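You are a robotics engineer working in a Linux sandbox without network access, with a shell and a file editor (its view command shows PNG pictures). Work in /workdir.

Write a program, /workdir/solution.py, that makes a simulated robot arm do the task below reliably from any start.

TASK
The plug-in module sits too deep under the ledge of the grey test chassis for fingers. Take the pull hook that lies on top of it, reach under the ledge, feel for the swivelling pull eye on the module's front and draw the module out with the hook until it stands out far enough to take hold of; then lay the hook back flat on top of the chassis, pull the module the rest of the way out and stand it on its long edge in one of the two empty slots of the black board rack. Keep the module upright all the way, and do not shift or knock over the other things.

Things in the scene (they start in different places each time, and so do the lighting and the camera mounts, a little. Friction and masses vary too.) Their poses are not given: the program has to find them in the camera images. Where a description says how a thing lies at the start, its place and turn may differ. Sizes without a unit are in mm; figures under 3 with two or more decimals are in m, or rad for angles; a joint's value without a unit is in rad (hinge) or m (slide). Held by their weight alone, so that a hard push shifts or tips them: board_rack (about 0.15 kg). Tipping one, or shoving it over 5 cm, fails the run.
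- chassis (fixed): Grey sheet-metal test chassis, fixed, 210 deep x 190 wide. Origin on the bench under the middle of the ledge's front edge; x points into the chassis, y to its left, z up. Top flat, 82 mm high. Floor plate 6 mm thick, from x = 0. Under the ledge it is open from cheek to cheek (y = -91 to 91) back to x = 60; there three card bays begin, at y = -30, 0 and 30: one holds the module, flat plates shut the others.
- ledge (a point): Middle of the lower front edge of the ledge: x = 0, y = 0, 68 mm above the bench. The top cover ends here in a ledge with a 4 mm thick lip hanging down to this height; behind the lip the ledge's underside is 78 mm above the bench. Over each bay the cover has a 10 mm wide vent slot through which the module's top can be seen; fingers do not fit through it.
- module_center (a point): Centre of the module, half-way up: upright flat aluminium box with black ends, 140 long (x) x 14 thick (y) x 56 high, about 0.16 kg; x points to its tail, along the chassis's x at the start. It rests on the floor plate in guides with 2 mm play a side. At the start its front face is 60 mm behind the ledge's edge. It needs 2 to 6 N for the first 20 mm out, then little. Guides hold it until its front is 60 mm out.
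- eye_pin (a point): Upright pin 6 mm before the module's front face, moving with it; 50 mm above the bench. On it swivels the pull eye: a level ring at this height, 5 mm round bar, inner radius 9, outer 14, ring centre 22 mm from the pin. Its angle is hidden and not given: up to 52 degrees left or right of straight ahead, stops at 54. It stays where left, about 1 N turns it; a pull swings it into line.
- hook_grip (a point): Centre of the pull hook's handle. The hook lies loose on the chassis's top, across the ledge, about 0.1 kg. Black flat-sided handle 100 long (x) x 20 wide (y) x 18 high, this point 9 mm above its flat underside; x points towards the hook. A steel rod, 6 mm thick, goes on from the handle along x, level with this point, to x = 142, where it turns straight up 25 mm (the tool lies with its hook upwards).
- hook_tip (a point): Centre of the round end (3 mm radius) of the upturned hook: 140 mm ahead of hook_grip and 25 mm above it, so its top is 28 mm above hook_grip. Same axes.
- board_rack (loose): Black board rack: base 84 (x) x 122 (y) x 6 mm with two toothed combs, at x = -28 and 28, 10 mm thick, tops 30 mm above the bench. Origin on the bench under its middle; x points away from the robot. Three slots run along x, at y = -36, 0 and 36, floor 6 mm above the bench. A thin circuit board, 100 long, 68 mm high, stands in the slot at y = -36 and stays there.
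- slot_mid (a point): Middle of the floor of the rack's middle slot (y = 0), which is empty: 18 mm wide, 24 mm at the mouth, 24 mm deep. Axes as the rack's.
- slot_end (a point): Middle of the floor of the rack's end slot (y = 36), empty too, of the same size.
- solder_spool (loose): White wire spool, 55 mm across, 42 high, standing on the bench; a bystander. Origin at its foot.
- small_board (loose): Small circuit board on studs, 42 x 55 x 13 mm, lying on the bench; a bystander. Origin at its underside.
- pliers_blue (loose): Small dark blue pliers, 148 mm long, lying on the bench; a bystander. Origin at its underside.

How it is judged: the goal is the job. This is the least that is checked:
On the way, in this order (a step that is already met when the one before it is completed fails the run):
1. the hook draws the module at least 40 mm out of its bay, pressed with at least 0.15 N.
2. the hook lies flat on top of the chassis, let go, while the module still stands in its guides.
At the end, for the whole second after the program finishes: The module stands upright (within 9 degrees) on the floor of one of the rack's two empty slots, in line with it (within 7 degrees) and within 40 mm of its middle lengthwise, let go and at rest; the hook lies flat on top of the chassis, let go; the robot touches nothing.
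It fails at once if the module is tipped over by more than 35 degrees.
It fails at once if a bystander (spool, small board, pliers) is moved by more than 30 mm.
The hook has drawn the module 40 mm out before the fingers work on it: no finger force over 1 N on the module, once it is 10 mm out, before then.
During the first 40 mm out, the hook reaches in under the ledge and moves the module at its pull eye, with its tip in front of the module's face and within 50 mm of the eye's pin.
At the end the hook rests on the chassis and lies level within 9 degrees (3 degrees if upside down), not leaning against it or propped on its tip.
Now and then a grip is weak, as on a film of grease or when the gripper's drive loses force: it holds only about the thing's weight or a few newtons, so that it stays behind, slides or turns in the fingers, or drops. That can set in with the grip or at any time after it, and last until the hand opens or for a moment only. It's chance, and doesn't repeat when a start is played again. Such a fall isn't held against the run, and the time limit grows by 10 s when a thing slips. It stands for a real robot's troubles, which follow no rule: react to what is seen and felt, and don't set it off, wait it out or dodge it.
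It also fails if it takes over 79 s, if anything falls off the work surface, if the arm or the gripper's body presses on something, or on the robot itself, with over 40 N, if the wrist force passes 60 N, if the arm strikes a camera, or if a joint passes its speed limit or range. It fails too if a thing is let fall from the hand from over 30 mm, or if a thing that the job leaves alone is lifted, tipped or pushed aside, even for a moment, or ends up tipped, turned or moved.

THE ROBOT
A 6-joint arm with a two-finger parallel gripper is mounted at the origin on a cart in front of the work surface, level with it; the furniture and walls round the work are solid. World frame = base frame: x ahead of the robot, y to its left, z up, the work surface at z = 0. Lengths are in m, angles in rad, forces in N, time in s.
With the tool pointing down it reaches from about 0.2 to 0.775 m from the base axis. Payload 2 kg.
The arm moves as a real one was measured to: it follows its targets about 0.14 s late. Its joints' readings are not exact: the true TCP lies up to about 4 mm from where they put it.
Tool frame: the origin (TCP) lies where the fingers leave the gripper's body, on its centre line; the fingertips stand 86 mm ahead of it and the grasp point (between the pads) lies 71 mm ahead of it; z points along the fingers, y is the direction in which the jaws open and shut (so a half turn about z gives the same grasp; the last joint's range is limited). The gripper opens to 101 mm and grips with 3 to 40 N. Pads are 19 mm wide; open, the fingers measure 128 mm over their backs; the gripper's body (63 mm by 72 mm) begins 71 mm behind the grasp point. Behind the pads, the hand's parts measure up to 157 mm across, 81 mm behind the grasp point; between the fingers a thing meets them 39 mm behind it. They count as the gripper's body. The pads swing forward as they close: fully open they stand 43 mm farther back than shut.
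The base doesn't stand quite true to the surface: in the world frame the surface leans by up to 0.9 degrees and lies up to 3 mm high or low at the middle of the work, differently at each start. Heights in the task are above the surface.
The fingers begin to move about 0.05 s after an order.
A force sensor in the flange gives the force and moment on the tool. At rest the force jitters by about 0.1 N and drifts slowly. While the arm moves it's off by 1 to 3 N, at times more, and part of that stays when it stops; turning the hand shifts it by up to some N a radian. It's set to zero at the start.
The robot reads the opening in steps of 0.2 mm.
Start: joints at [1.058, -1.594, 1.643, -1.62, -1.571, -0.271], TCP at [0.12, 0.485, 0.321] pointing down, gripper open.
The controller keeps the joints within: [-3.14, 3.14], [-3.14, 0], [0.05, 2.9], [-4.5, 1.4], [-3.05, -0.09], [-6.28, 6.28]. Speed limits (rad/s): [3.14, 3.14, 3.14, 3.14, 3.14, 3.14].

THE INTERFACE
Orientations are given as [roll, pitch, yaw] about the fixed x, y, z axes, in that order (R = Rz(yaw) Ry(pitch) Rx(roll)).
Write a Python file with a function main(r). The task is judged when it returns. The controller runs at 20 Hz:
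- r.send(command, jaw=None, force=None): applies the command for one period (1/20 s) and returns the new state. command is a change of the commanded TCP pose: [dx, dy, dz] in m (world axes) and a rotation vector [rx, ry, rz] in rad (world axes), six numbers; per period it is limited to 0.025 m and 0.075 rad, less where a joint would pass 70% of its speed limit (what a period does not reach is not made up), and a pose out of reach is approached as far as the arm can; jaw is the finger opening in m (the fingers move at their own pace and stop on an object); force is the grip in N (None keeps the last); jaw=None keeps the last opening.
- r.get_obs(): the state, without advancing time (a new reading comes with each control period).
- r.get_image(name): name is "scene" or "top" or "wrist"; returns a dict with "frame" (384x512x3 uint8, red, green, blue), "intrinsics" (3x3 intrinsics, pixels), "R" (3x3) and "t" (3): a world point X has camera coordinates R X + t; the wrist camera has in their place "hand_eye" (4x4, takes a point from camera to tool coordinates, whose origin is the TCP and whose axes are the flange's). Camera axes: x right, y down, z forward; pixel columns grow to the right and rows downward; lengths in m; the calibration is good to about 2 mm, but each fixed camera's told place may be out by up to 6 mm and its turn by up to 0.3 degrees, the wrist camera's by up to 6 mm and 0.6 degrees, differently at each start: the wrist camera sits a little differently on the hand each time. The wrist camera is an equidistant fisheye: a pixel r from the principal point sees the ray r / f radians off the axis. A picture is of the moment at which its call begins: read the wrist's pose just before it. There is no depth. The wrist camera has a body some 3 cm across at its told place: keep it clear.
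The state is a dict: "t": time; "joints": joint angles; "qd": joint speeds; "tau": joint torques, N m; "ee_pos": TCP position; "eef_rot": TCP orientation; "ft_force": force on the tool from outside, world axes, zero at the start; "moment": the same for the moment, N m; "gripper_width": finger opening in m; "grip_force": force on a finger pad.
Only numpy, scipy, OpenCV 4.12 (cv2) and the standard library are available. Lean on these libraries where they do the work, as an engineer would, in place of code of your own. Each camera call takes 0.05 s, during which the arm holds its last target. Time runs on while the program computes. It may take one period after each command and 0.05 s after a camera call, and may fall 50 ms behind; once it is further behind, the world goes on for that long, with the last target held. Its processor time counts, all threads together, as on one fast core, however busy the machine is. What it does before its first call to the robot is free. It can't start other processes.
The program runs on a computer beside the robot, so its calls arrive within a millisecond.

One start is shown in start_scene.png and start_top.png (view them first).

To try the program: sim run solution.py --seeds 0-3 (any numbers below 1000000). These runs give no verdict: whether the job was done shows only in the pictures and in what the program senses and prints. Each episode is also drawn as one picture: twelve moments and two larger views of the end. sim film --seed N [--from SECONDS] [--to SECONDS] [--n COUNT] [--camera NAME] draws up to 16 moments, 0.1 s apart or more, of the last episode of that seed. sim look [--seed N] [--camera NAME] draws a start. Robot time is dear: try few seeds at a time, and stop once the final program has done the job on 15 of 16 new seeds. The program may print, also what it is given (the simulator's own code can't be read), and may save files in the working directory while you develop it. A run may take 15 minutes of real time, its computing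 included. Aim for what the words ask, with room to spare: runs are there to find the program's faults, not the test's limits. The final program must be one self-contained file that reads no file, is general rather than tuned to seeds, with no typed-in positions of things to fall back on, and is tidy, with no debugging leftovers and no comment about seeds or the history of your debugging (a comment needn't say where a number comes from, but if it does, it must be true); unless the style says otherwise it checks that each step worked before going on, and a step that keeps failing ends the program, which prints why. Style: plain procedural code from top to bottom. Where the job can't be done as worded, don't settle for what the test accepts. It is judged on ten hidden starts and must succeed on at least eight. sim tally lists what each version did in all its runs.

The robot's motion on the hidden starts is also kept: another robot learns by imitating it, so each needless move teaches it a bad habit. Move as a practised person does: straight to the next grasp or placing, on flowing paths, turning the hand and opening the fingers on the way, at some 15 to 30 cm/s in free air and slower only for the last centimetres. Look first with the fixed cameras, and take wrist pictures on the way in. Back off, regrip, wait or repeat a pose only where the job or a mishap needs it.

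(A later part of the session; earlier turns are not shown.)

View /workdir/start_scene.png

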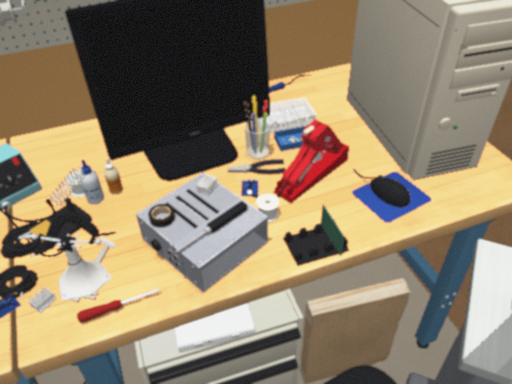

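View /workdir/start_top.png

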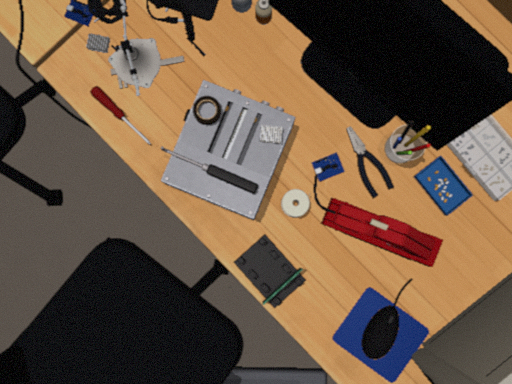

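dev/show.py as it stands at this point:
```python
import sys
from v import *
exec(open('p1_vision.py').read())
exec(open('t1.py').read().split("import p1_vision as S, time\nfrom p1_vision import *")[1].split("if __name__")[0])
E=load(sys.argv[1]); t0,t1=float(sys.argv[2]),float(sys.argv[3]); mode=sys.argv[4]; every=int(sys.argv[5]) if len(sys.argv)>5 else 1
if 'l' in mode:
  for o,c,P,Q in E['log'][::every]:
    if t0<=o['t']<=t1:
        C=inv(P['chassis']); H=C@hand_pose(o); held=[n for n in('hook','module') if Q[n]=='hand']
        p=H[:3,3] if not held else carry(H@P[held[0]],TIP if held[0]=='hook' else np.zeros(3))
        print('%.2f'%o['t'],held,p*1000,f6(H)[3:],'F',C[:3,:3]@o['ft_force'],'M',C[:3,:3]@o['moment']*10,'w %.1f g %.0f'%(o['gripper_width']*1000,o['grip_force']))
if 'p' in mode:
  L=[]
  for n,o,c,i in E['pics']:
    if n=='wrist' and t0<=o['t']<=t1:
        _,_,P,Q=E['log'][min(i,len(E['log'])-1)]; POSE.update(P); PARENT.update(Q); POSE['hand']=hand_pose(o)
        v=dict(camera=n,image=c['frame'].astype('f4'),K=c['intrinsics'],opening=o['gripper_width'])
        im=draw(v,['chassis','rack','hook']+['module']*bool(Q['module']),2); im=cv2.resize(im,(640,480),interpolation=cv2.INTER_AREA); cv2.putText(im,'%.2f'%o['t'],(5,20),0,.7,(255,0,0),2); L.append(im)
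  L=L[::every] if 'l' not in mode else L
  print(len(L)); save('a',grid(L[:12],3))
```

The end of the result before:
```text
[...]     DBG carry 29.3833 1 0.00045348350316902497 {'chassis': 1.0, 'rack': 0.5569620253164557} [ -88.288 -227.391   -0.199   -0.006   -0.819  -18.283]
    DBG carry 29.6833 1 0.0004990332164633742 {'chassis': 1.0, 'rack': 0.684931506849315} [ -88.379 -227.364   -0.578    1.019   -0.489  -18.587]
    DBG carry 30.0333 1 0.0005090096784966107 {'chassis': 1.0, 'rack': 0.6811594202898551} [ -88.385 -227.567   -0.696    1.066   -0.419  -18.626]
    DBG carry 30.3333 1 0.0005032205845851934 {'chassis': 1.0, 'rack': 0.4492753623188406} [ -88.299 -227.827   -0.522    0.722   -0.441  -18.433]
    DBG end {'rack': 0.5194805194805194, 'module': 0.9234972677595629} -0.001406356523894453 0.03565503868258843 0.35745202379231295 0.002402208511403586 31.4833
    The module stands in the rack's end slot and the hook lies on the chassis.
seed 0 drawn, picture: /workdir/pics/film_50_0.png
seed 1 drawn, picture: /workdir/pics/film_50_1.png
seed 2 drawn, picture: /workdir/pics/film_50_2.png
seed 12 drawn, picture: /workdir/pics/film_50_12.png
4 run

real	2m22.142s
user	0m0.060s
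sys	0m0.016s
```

```bash
cd /workdir/dev; python3 show.py 41108 14 15.2 l 1; python3 show.py 41108 16.3 21 l 2;echo; python3 show.py 36457 17.4 18.6 l 1; echo;  python3 show.py 9390 19.8 20.8 l 1; echo; python3 show.py 48863 22.4 24 l 1; python3 show.py 48863 18 24 p
```

View /workdir/pics/a.png

View /workdir/pics/film_50_12.png

```text
14.03 ['hook'] [ 75.02 101.12 116.59] [-0.02 -0.   76.08] F [3.32 0.5  0.35] M [ 0.12 -1.32 -0.19] w 38.0 g 0
14.08 [] [ 47.37 -10.4   86.6 ] [-0.02 -0.   76.08] F [3.4  0.37 0.28] M [ 0.18 -1.21 -0.29] w 38.0 g 0
14.13 [] [ 47.31 -10.41  86.72] [-0.01  0.   76.08] F [ 3.41  0.44 -0.22] M [ 0.08 -1.17 -0.26] w 36.1 g 0
14.18 [] [ 47.26 -10.44  87.46] [ 0.    0.01 76.08] F [ 3.6   0.17 -0.22] M [ 0.1  -1.3  -0.21] w 35.9 g 0
14.23 [] [ 47.19 -10.49  89.61] [ 0.02  0.02 76.07] F [ 2.92 -0.1  -0.93] M [-0.04 -1.12 -0.04] w 35.9 g 0
14.33 [] [ 47.38 -10.33  97.12] [-0.03  0.03 76.05] F [ 3.88  0.03 -0.29] M [ 0.03 -1.83 -0.23] w 35.9 g 0
14.38 [] [ 47.18 -10.4  100.93] [-0.01  0.04 75.92] F [ 4.23 -0.71 -0.89] M [-0.21 -1.45 -0.2 ] w 35.9 g 0
14.43 [] [ 46.78 -10.55 105.67] [-0.01  0.04 75.39] F [ 4.06  0.12 -1.62] M [ 0.06 -1.82 -0.14] w 35.9 g 0
14.48 [] [ 45.98 -10.8  110.34] [-0.04  0.01 74.22] F [3.94 0.29 0.61] M [ 0.16 -1.95 -0.18] w 35.9 g 0
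14.53 [] [ 44.61 -11.2  113.83] [-0.07 -0.01 72.47] F [4.61 0.33 0.54] M [-0.04 -1.88 -0.24] w 35.9 g 0
14.63 [] [ 41.27 -12.38 116.98] [-0.08  0.01 68.52] F [ 5.39 -0.33 -0.73] M [-0.02 -1.98 -0.32] w 35.9 g 0
14.68 [] [ 39.57 -12.93 117.46] [-0.09  0.01 66.48] F [ 5.26 -0.07 -0.48] M [ 0.01 -2.34 -0.17] w 35.9 g 0
14.73 [] [ 37.27 -13.62 117.75] [-0.09  0.01 63.72] F [ 6.17 -0.73 -0.02] M [-0.15 -2.43 -0.32] w 35.9 g 0
14.78 [] [ 34.56 -14.45 117.84] [-0.09  0.01 60.52] F [ 6.57 -0.56  0.59] M [-0.2  -2.29 -0.44] w 35.9 g 0
14.83 [] [ 31.8  -15.28 117.92] [-0.1   0.01 57.29] F [ 6.33 -1.25 -0.58] M [-0.31 -2.5  -0.43] w 35.9 g 0
14.93 [] [ 27.22 -16.67 118.1 ] [-0.11  0.01 51.92] F [ 7.67 -1.13 -0.49] M [-0.24 -2.59 -0.55] w 35.9 g 0
14.98 [] [ 25.37 -17.27 118.11] [-0.12  0.   49.6 ] F [ 7.41 -1.57 -0.74] M [-0.43 -3.09 -0.41] w 35.9 g 0
15.03 [] [ 22.99 -18.   118.06] [-0.12  0.   46.7 ] F [ 8.62 -2.64 -0.05] M [-0.69 -3.22 -0.58] w 35.9 g 0
15.08 [] [ 20.24 -18.85 118.03] [-0.12  0.   43.43] F [ 7.84 -1.46 -0.12] M [-0.7  -3.02 -0.76] w 35.9 g 0
15.13 [] [ 17.47 -19.68 118.02] [-0.12 -0.   40.15] F [ 7.67 -3.12 -0.41] M [-1.1  -2.93 -0.74] w 35.9 g 0
15.18 [] [ 14.86 -20.49 118.05] [-0.13 -0.01 37.03] F [ 9.44 -2.04 -0.03] M [-0.95 -3.41 -0.84] w 35.9 g 0
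16.38 [] [-16.54 -30.72  54.83] [-0.11  0.    0.88] F [11.28 -9.01 -0.32] M [-2.93 -4.08 -1.28] w 35.9 g 0
16.48 [] [-16.78 -30.8   49.08] [-0.12  0.03  0.87] F [11.97 -8.18 -0.66] M [-2.77 -4.04 -1.25] w 35.9 g 0
16.58 [] [-16.83 -30.83  46.84] [-0.13  0.02  0.86] F [11.57 -8.41 -0.23] M [-2.89 -4.03 -1.34] w 30.9 g 0
16.68 [] [-16.78 -30.81  46.31] [-0.13  0.01  0.86] F [11.04 -8.32 -0.27] M [-2.84 -3.89 -1.35] w 18.3 g 0
16.78 [] [-16.52 -30.73  46.51] [-0.11 -0.04  0.85] F [10.57 -8.74  3.71] M [-4.03 -2.04 -1.28] w 12.4 g 35
16.88 ['module'] [ 30.67 -30.04  34.15] [-0.11 -0.04  0.85] F [10.72 -8.66  4.1 ] M [-4.07 -2.   -1.43] w 12.4 g 35
16.98 ['module'] [ 30.52 -30.05  34.17] [-0.1  -0.05  0.8 ] F [12.6  -8.27  1.35] M [-2.75 -7.21 -1.26] w 12.4 g 35
17.13 ['module'] [ 28.16 -30.05  34.65] [-0.1   0.06  0.34] F [12.28 -8.59 -1.52] M [-2.84 -4.88 -1.19] w 12.2 g 35
17.23 ['module'] [ 21.36 -30.13  35.  ] [-0.06  0.03  0.09] F [13.73 -9.3  -2.36] M [-3.15 -5.88 -1.43] w 12.2 g 35
17.33 ['module'] [  6.26 -30.06  35.14] [-0.04  0.02  0.  ] F [12.07 -8.75 -3.21] M [-3.   -3.14 -1.33] w 12.2 g 35
17.48 ['module'] [-13.34 -29.96  35.66] [-0.07  0.04 -0.02] F [13.26 -8.48 -3.39] M [-3.15 -5.21 -1.41] w 12.2 g 35
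17.58 ['module'] [-29.46 -30.24  35.39] [-0.06  0.01 -0.03] F [11.61 -8.41 -3.21] M [-3.2  -2.98 -1.26] w 12.2 g 35
17.73 ['module'] [-52.62 -30.39  35.51] [-0.11  0.01 -0.02] F [10.76 -8.72 -2.84] M [-3.06 -2.45 -1.29] w 12.2 g 35
17.83 ['module'] [-65.23 -30.71  35.84] [-0.09 -0.01 -0.03] F [11.74 -8.19 -3.15] M [-2.99 -2.91 -1.26] w 12.2 g 35
17.93 ['module'] [-76.9  -31.04  39.87] [-0.08  0.03 -0.01] F [10.62 -8.31 -2.43] M [-3.01 -1.05 -1.41] w 12.2 g 35
18.08 ['module'] [-82.35 -31.18  52.46] [-0.05 -0.06 -0.05] F [11.53 -7.74 -2.6 ] M [-2.01 -2.97 -1.29] w 12.2 g 35
18.18 ['module'] [-82.93 -34.74  60.04] [-0.04 -0.03 -0.39] F [10.92 -8.17 -3.54] M [-0.32 -2.56 -1.07] w 12.2 g 35
18.28 ['module'] [-82.81 -47.75  66.29] [-0.01 -0.05 -1.69] F [12.63 -7.75 -2.28] M [-1.59 -3.26 -1.34] w 12.2 g 35
18.43 ['module'] [-83.19 -72.1   69.17] [-0.05 -0.03 -4.14] F [10.71 -7.92 -1.34] M [-0.51 -2.59 -1.3 ] w 12.2 g 35
18.53 ['module'] [-80.97 -93.89  69.19] [-0.04 -0.01 -6.2 ] F [ 9.99 -9.73 -1.45] M [-3.56 -1.3  -1.43] w 12.2 g 35
18.68 ['module'] [ -69.45 -123.11   69.38] [-0.07 -0.02 -8.63] F [ 10.06 -10.08  -2.43] M [-3.76 -2.33 -1.41] w 12.2 g 35
18.78 ['module'] [ -60.42 -138.72   69.16] [-0.03 -0.   -9.82] F [10.53 -9.04 -1.29] M [-1.87 -1.87 -1.34] w 12.2 g 35
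18.88 ['module'] [ -48.03 -158.74   68.93] [ -0.02  -0.   -11.31] F [11.79 -9.69 -2.36] M [-4.04 -3.49 -1.49] w 12.2 g 35
19.03 ['module'] [ -34.24 -181.5    68.59] [ -0.02   0.   -12.99] F [ 11.06 -10.79  -1.97] M [-3.89 -3.11 -1.48] w 12.2 g 35
19.13 ['module'] [ -28.43 -191.08   65.79] [ -0.01  -0.02 -13.7 ] F [ 11.77 -12.23  -2.33] M [-5.4  -4.21 -1.54] w 12.2 g 35
19.23 ['module'] [ -26.48 -194.7    60.77] [ -0.01   0.01 -13.97] F [ 10.63 -11.    -1.79] M [-4.21 -3.36 -1.46] w 12.2 g 35
19.38 ['module'] [ -25.92 -195.95   53.35] [  0.03   0.01 -14.07] F [ 10.74 -11.06   1.13] M [-3.37 -3.93 -1.68] w 12.2 g 35
19.48 ['module'] [ -25.8  -195.6    47.41] [  0.02  -0.01 -14.06] F [ 10.98 -11.2   -2.25] M [-3.74 -3.38 -1.43] w 12.2 g 35
19.63 ['module'] [ -25.83 -195.37   40.26] [  0.     0.02 -14.06] F [ 10.95 -10.45  -2.07] M [-3.57 -2.85 -1.52] w 12.2 g 35
19.73 ['module'] [ -25.74 -195.14   37.63] [ -0.    -0.   -14.06] F [ 11.16 -10.96  -1.53] M [-3.53 -2.96 -1.41] w 12.2 g 35
19.83 ['module'] [ -24.94 -194.78   36.02] [  0.04  -0.14 -14.05] F [  3.82 -11.03  29.02] M [-4.43 19.86 -1.93] w 12.2 g 39
19.93 ['module'] [ -24.96 -194.86   36.3 ] [  0.04  -0.14 -14.05] F [ 12.59 -10.77   3.69] M [-3.05 -9.15 -1.33] w 12.2 g 36
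20.03 ['module'] [ -25.65 -194.99   36.11] [ -0.    -0.03 -14.06] F [ 11.09 -10.83   0.02] M [-3.62 -3.59 -1.37] w 17.4 g 0
20.13 ['module'] [ -25.72 -195.     36.17] [ -0.01  -0.02 -14.06] F [ 11.03 -10.63   0.37] M [-3.75 -3.73 -1.52] w 30.0 g 0
20.23 [] [ -71.56 -183.54   48.58] [ -0.01  -0.01 -14.06] F [ 11.26 -10.69  -0.03] M [-3.72 -3.79 -1.45] w 31.9 g 0
20.33 [] [ -71.69 -183.55   49.68] [ -0.01   0.02 -14.06] F [ 11.6  -10.89  -0.8 ] M [-3.8  -4.11 -1.49] w 31.9 g 0
20.43 [] [ -71.79 -183.57   56.7 ] [ -0.03   0.05 -14.06] F [ 11.6  -10.92  -1.18] M [-3.97 -4.12 -1.6 ] w 31.9 g 0
20.53 [] [ -71.55 -183.55   69.31] [ -0.02   0.02 -14.06] F [ 11.43 -11.44  -0.29] M [-3.96 -3.94 -1.5 ] w 31.9 g 0
20.63 [] [ -71.39 -183.52   83.72] [ -0.01   0.   -14.06] F [ 11.69 -11.75  -1.42] M [-3.93 -3.81 -1.46] w 31.9 g 0
20.73 [] [ -71.23 -183.51   97.54] [  0.    -0.03 -14.06] F [ 10.39 -11.29   0.21] M [-3.81 -3.86 -1.36] w 31.9 g 0
20.88 [] [ -71.43 -183.59  107.29] [  0.01  -0.06 -14.06] F [ 11.11 -11.41  -0.28] M [-3.99 -3.65 -1.46] w 31.9 g 0

17.43 [] [-16.11  -2.69  55.04] [0.09 0.07 1.32] F [-8.41 -0.26  0.02] M [-0.06  0.19 -0.37] w 35.9 g 0
17.48 [] [-15.97  -2.71  52.74] [0.1  0.03 1.34] F [-7.66  0.15  0.21] M [ 0.04 -0.01 -0.28] w 35.9 g 0
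17.53 [] [-15.97  -2.72  50.24] [0.12 0.02 1.38] F [-7.84  0.36 -0.12] M [ 0.11  0.11 -0.35] w 35.9 g 0
17.58 [] [-16.    -2.75  48.27] [0.13 0.03 1.41] F [-7.79  0.26 -0.15] M [-0.03 -0.04 -0.32] w 35.9 g 0
17.63 [] [-16.07  -2.8   47.05] [0.14 0.03 1.43] F [-8.33  0.11 -0.31] M [ 0.05  0.14 -0.35] w 30.9 g 0
17.68 [] [-16.05  -2.82  46.44] [0.15 0.02 1.44] F [-8.5   0.02 -0.4 ] M [-0.06  0.18 -0.42] w 24.6 g 0
17.73 [] [-16.02  -2.8   46.18] [0.15 0.01 1.45] F [-8.15  0.35 -0.09] M [ 0.01  0.15 -0.37] w 18.3 g 0
17.78 [] [-15.97  -2.76  46.11] [0.16 0.   1.45] F [-9.57  0.39  8.89] M [-1.14  3.58 -1.38] w 12.8 g 26
17.83 [] [-15.73  -2.76  46.34] [ 0.16 -0.04  1.45] F [-9.06  0.5   4.41] M [-0.06  1.89 -0.22] w 12.4 g 35
17.88 [] [-15.75  -2.76  46.35] [ 0.16 -0.04  1.45] F [-8.95  0.28  4.95] M [-0.25  2.14 -0.25] w 12.4 g 35
17.93 ['module'] [29.89 -1.57 33.94] [ 0.16 -0.05  1.45] F [-9.14  0.56  4.74] M [-0.25  2.22 -0.28] w 12.4 g 35
17.98 ['module'] [29.84 -1.52 33.96] [ 0.16 -0.05  1.44] F [-8.71  0.24  3.84] M [-0.49  0.61 -0.31] w 12.4 g 35
18.03 ['module'] [29.71 -1.52 33.98] [ 0.14 -0.05  1.36] F [-7.47  0.13  1.92] M [-0.99 -2.8  -0.26] w 12.4 g 35
18.13 ['module'] [28.7  -1.2  33.98] [ 0.09 -0.03  0.95] F [-7.45 -0.15 -1.05] M [-0.01 -0.59 -0.48] w 13.2 g 18
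18.18 ['module'] [27.68 -0.92 34.21] [ 0.07 -0.02  0.7 ] F [-7.52 -0.35 -0.89] M [-0.19 -0.48 -0.37] w 13.4 g 14
18.23 ['module'] [26.49 -0.52 34.54] [ 0.04 -0.02  0.49] F [-8.3  -0.52 -0.78] M [ 0.16  0.35 -0.45] w 13.4 g 13
18.28 ['module'] [25.76 -0.25 34.78] [ 0.03 -0.03  0.35] F [-7.76  0.03 -0.75] M [ 0.07  0.15 -0.42] w 13.4 g 13
18.33 ['module'] [25.38 -0.12 34.83] [ 0.02 -0.03  0.25] F [-7.77 -0.46 -1.15] M [ 0.17 -0.11 -0.55] w 13.4 g 13
18.38 ['module'] [25.24 -0.06 34.78] [ 0.01 -0.03  0.17] F [-8.17 -0.12  0.4 ] M [-0.26 -0.05 -0.45] w 13.4 g 13
18.43 ['module'] [25.24 -0.04 34.73] [ 0.01 -0.04  0.1 ] F [-8.95 -0.6   1.26] M [-0.67  2.12 -0.57] w 13.4 g 13
18.48 ['module'] [25.27 -0.04 34.71] [ 0.   -0.04  0.06] F [-8.96 -0.66  1.47] M [-0.9   2.05 -0.56] w 13.4 g 13
18.53 ['module'] [25.3  -0.02 34.66] [-0.   -0.04  0.03] F [-8.97 -0.56  1.68] M [-1.03  2.09 -0.58] w 13.4 g 13
18.58 ['module'] [25.36 -0.03 34.64] [-0.   -0.04  0.01] F [-8.86 -0.59  1.31] M [-0.87  2.18 -0.5 ] w 13.4 g 13

19.83 [] [-15.87   8.53  50.03] [-0.01  0.02 -4.64] F [ 0.65  2.91 -0.18] M [-0.9   0.15  0.31] w 35.9 g 0
19.88 [] [-15.91   8.54  48.08] [-0.01  0.03 -4.67] F [-0.02  2.41 -0.12] M [-0.91  0.22  0.33] w 35.9 g 0
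19.93 [] [-15.94   8.53  46.96] [-0.01  0.03 -4.69] F [0.21 2.74 0.33] M [-0.76  0.05  0.38] w 30.9 g 0
19.98 [] [-15.91   8.52  46.45] [-0.01  0.02 -4.7 ] F [-0.17  2.89  0.04] M [-0.97 -0.18  0.43] w 24.6 g 0
20.03 [] [-15.87   8.54  46.19] [-0.01  0.01 -4.71] F [-0.46  3.18  0.34] M [-0.94 -0.13  0.56] w 18.3 g 0
20.08 [] [-15.82   8.6   46.18] [ 0.   -0.   -4.71] F [-2.27  2.64 10.04] M [-2.5   5.3   0.24] w 12.8 g 25
20.13 [] [-15.62   8.62  46.4 ] [ 0.01 -0.04 -4.71] F [-0.82  2.66  4.86] M [-2.78  3.11  0.09] w 12.2 g 35
20.18 [] [-15.63   8.62  46.41] [ 0.01 -0.04 -4.71] F [-0.99  2.58  5.28] M [-2.77  3.71  0.1 ] w 12.2 g 35
20.23 ['module'] [44.83  3.66 33.94] [ 0.01 -0.04 -4.71] F [-1.04  2.56  5.36] M [-2.86  3.71  0.11] w 12.2 g 35
20.28 ['module'] [44.83  3.68 33.95] [ 0.02 -0.04 -4.71] F [1.09 3.33 1.26] M [-0.93 -2.21  0.17] w 12.4 g 31
20.33 ['module'] [44.6   3.62 33.85] [ 0.01 -0.03 -4.69] F [1.22 2.84 0.78] M [-0.84 -1.68  0.44] w 13.2 g 18
20.43 ['module'] [43.66  3.65 33.99] [ 0.02  0.   -4.64] F [ 0.32  2.73 -0.58] M [-0.98 -0.26  0.43] w 13.2 g 16
20.48 ['module'] [43.42  3.62 34.15] [ 0.02 -0.   -4.62] F [ 0.47  3.06 -0.91] M [-1.03 -0.15  0.3 ] w 13.2 g 16
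20.53 ['module'] [43.29  3.61 34.26] [ 0.02 -0.01 -4.59] F [ 0.41  3.41 -1.18] M [-1.27 -0.37  0.51] w 13.2 g 16
20.58 ['module'] [43.22  3.53 34.28] [ 0.02 -0.01 -4.56] F [ 0.22  3.5  -1.09] M [-1.42 -0.36  0.53] w 13.2 g 16
20.63 ['module'] [43.21  3.45 34.32] [ 0.01 -0.01 -4.5 ] F [ 0.27  3.3  -1.48] M [-1.48 -0.45  0.6 ] w 13.2 g 16
20.68 ['module'] [43.18  3.4  34.33] [ 0.01 -0.02 -4.44] F [ 0.1   3.21 -1.42] M [-1.38 -0.38  0.41] w 13.2 g 16
20.73 ['module'] [43.16  3.34 34.34] [ 0.   -0.02 -4.39] F [ 0.47  3.41 -1.51] M [-1.53 -0.23  0.42] w 13.2 g 16
20.78 ['module'] [43.16  3.28 34.37] [-0.   -0.02 -4.35] F [ 0.62  3.2  -1.43] M [-1.37 -0.37  0.4 ] w 13.2 g 16

22.44 ['module'] [ -77.47 -152.59   69.7 ] [-0.01 -0.01  0.35] F [-3.54 -3.19 -1.9 ] M [ 0.11 -0.29 -0.52] w 12.4 g 35
22.49 ['module'] [ -75.77 -163.92   69.64] [-0.02 -0.01  0.36] F [-2.95 -2.26 -2.21] M [-1.05 -0.31 -0.46] w 12.4 g 35
22.59 ['module'] [ -73.36 -181.79   69.2 ] [-0.02 -0.    0.32] F [-2.34 -3.85 -1.97] M [-1.55 -0.38 -0.44] w 12.4 g 35
22.64 ['module'] [ -72.5  -187.5    68.68] [-0.01 -0.02  0.33] F [-2.18 -2.66 -0.41] M [-1.1  -0.45 -0.43] w 12.4 g 35
22.69 ['module'] [ -71.79 -192.14   67.32] [-0.02 -0.04  0.35] F [-2.29 -2.71 -1.32] M [-1.76 -0.53 -0.42] w 12.4 g 35
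22.74 ['module'] [ -71.35 -195.14   65.1 ] [-0.02 -0.06  0.35] F [-2.6  -3.52 -0.96] M [-1.31 -0.62 -0.32] w 12.4 g 35
22.79 ['module'] [ -71.21 -196.78   62.36] [-0.03 -0.06  0.36] F [-3.08 -2.91 -1.05] M [-0.83 -0.31 -0.41] w 12.4 g 35
22.89 ['module'] [ -71.11 -198.81   57.67] [-0.05 -0.03  0.38] F [-2.94 -3.01 -1.23] M [-0.43 -0.03 -0.34] w 12.4 g 35
22.94 ['module'] [ -70.98 -198.8    55.44] [-0.04 -0.05  0.39] F [-2.39 -2.68 -1.24] M [-0.12 -0.31 -0.35] w 12.4 g 35
22.99 ['module'] [ -70.97 -198.56   52.51] [-0.03 -0.07  0.39] F [-3.74 -2.86  0.37] M [-0.06 -0.13 -0.39] w 12.4 g 35
23.04 ['module'] [ -69.51 -198.17   50.58] [-0.   -0.32  0.4 ] F [ 2.06 -0.88 25.89] M [  3.71 -14.39   0.4 ] w 12.4 g 39
23.09 ['module'] [ -69.86 -197.94   47.2 ] [ 0.02 -0.27  0.4 ] F [-3.89 -2.48 -2.62] M [-0.18  4.6  -0.53] w 12.4 g 35
23.27 ['module'] [ -69.79 -198.1    49.51] [ 0.01 -0.28  0.4 ] F [-2.91 -1.99 -1.83] M [ 0.85 -0.32 -0.55] w 12.4 g 35
8
```

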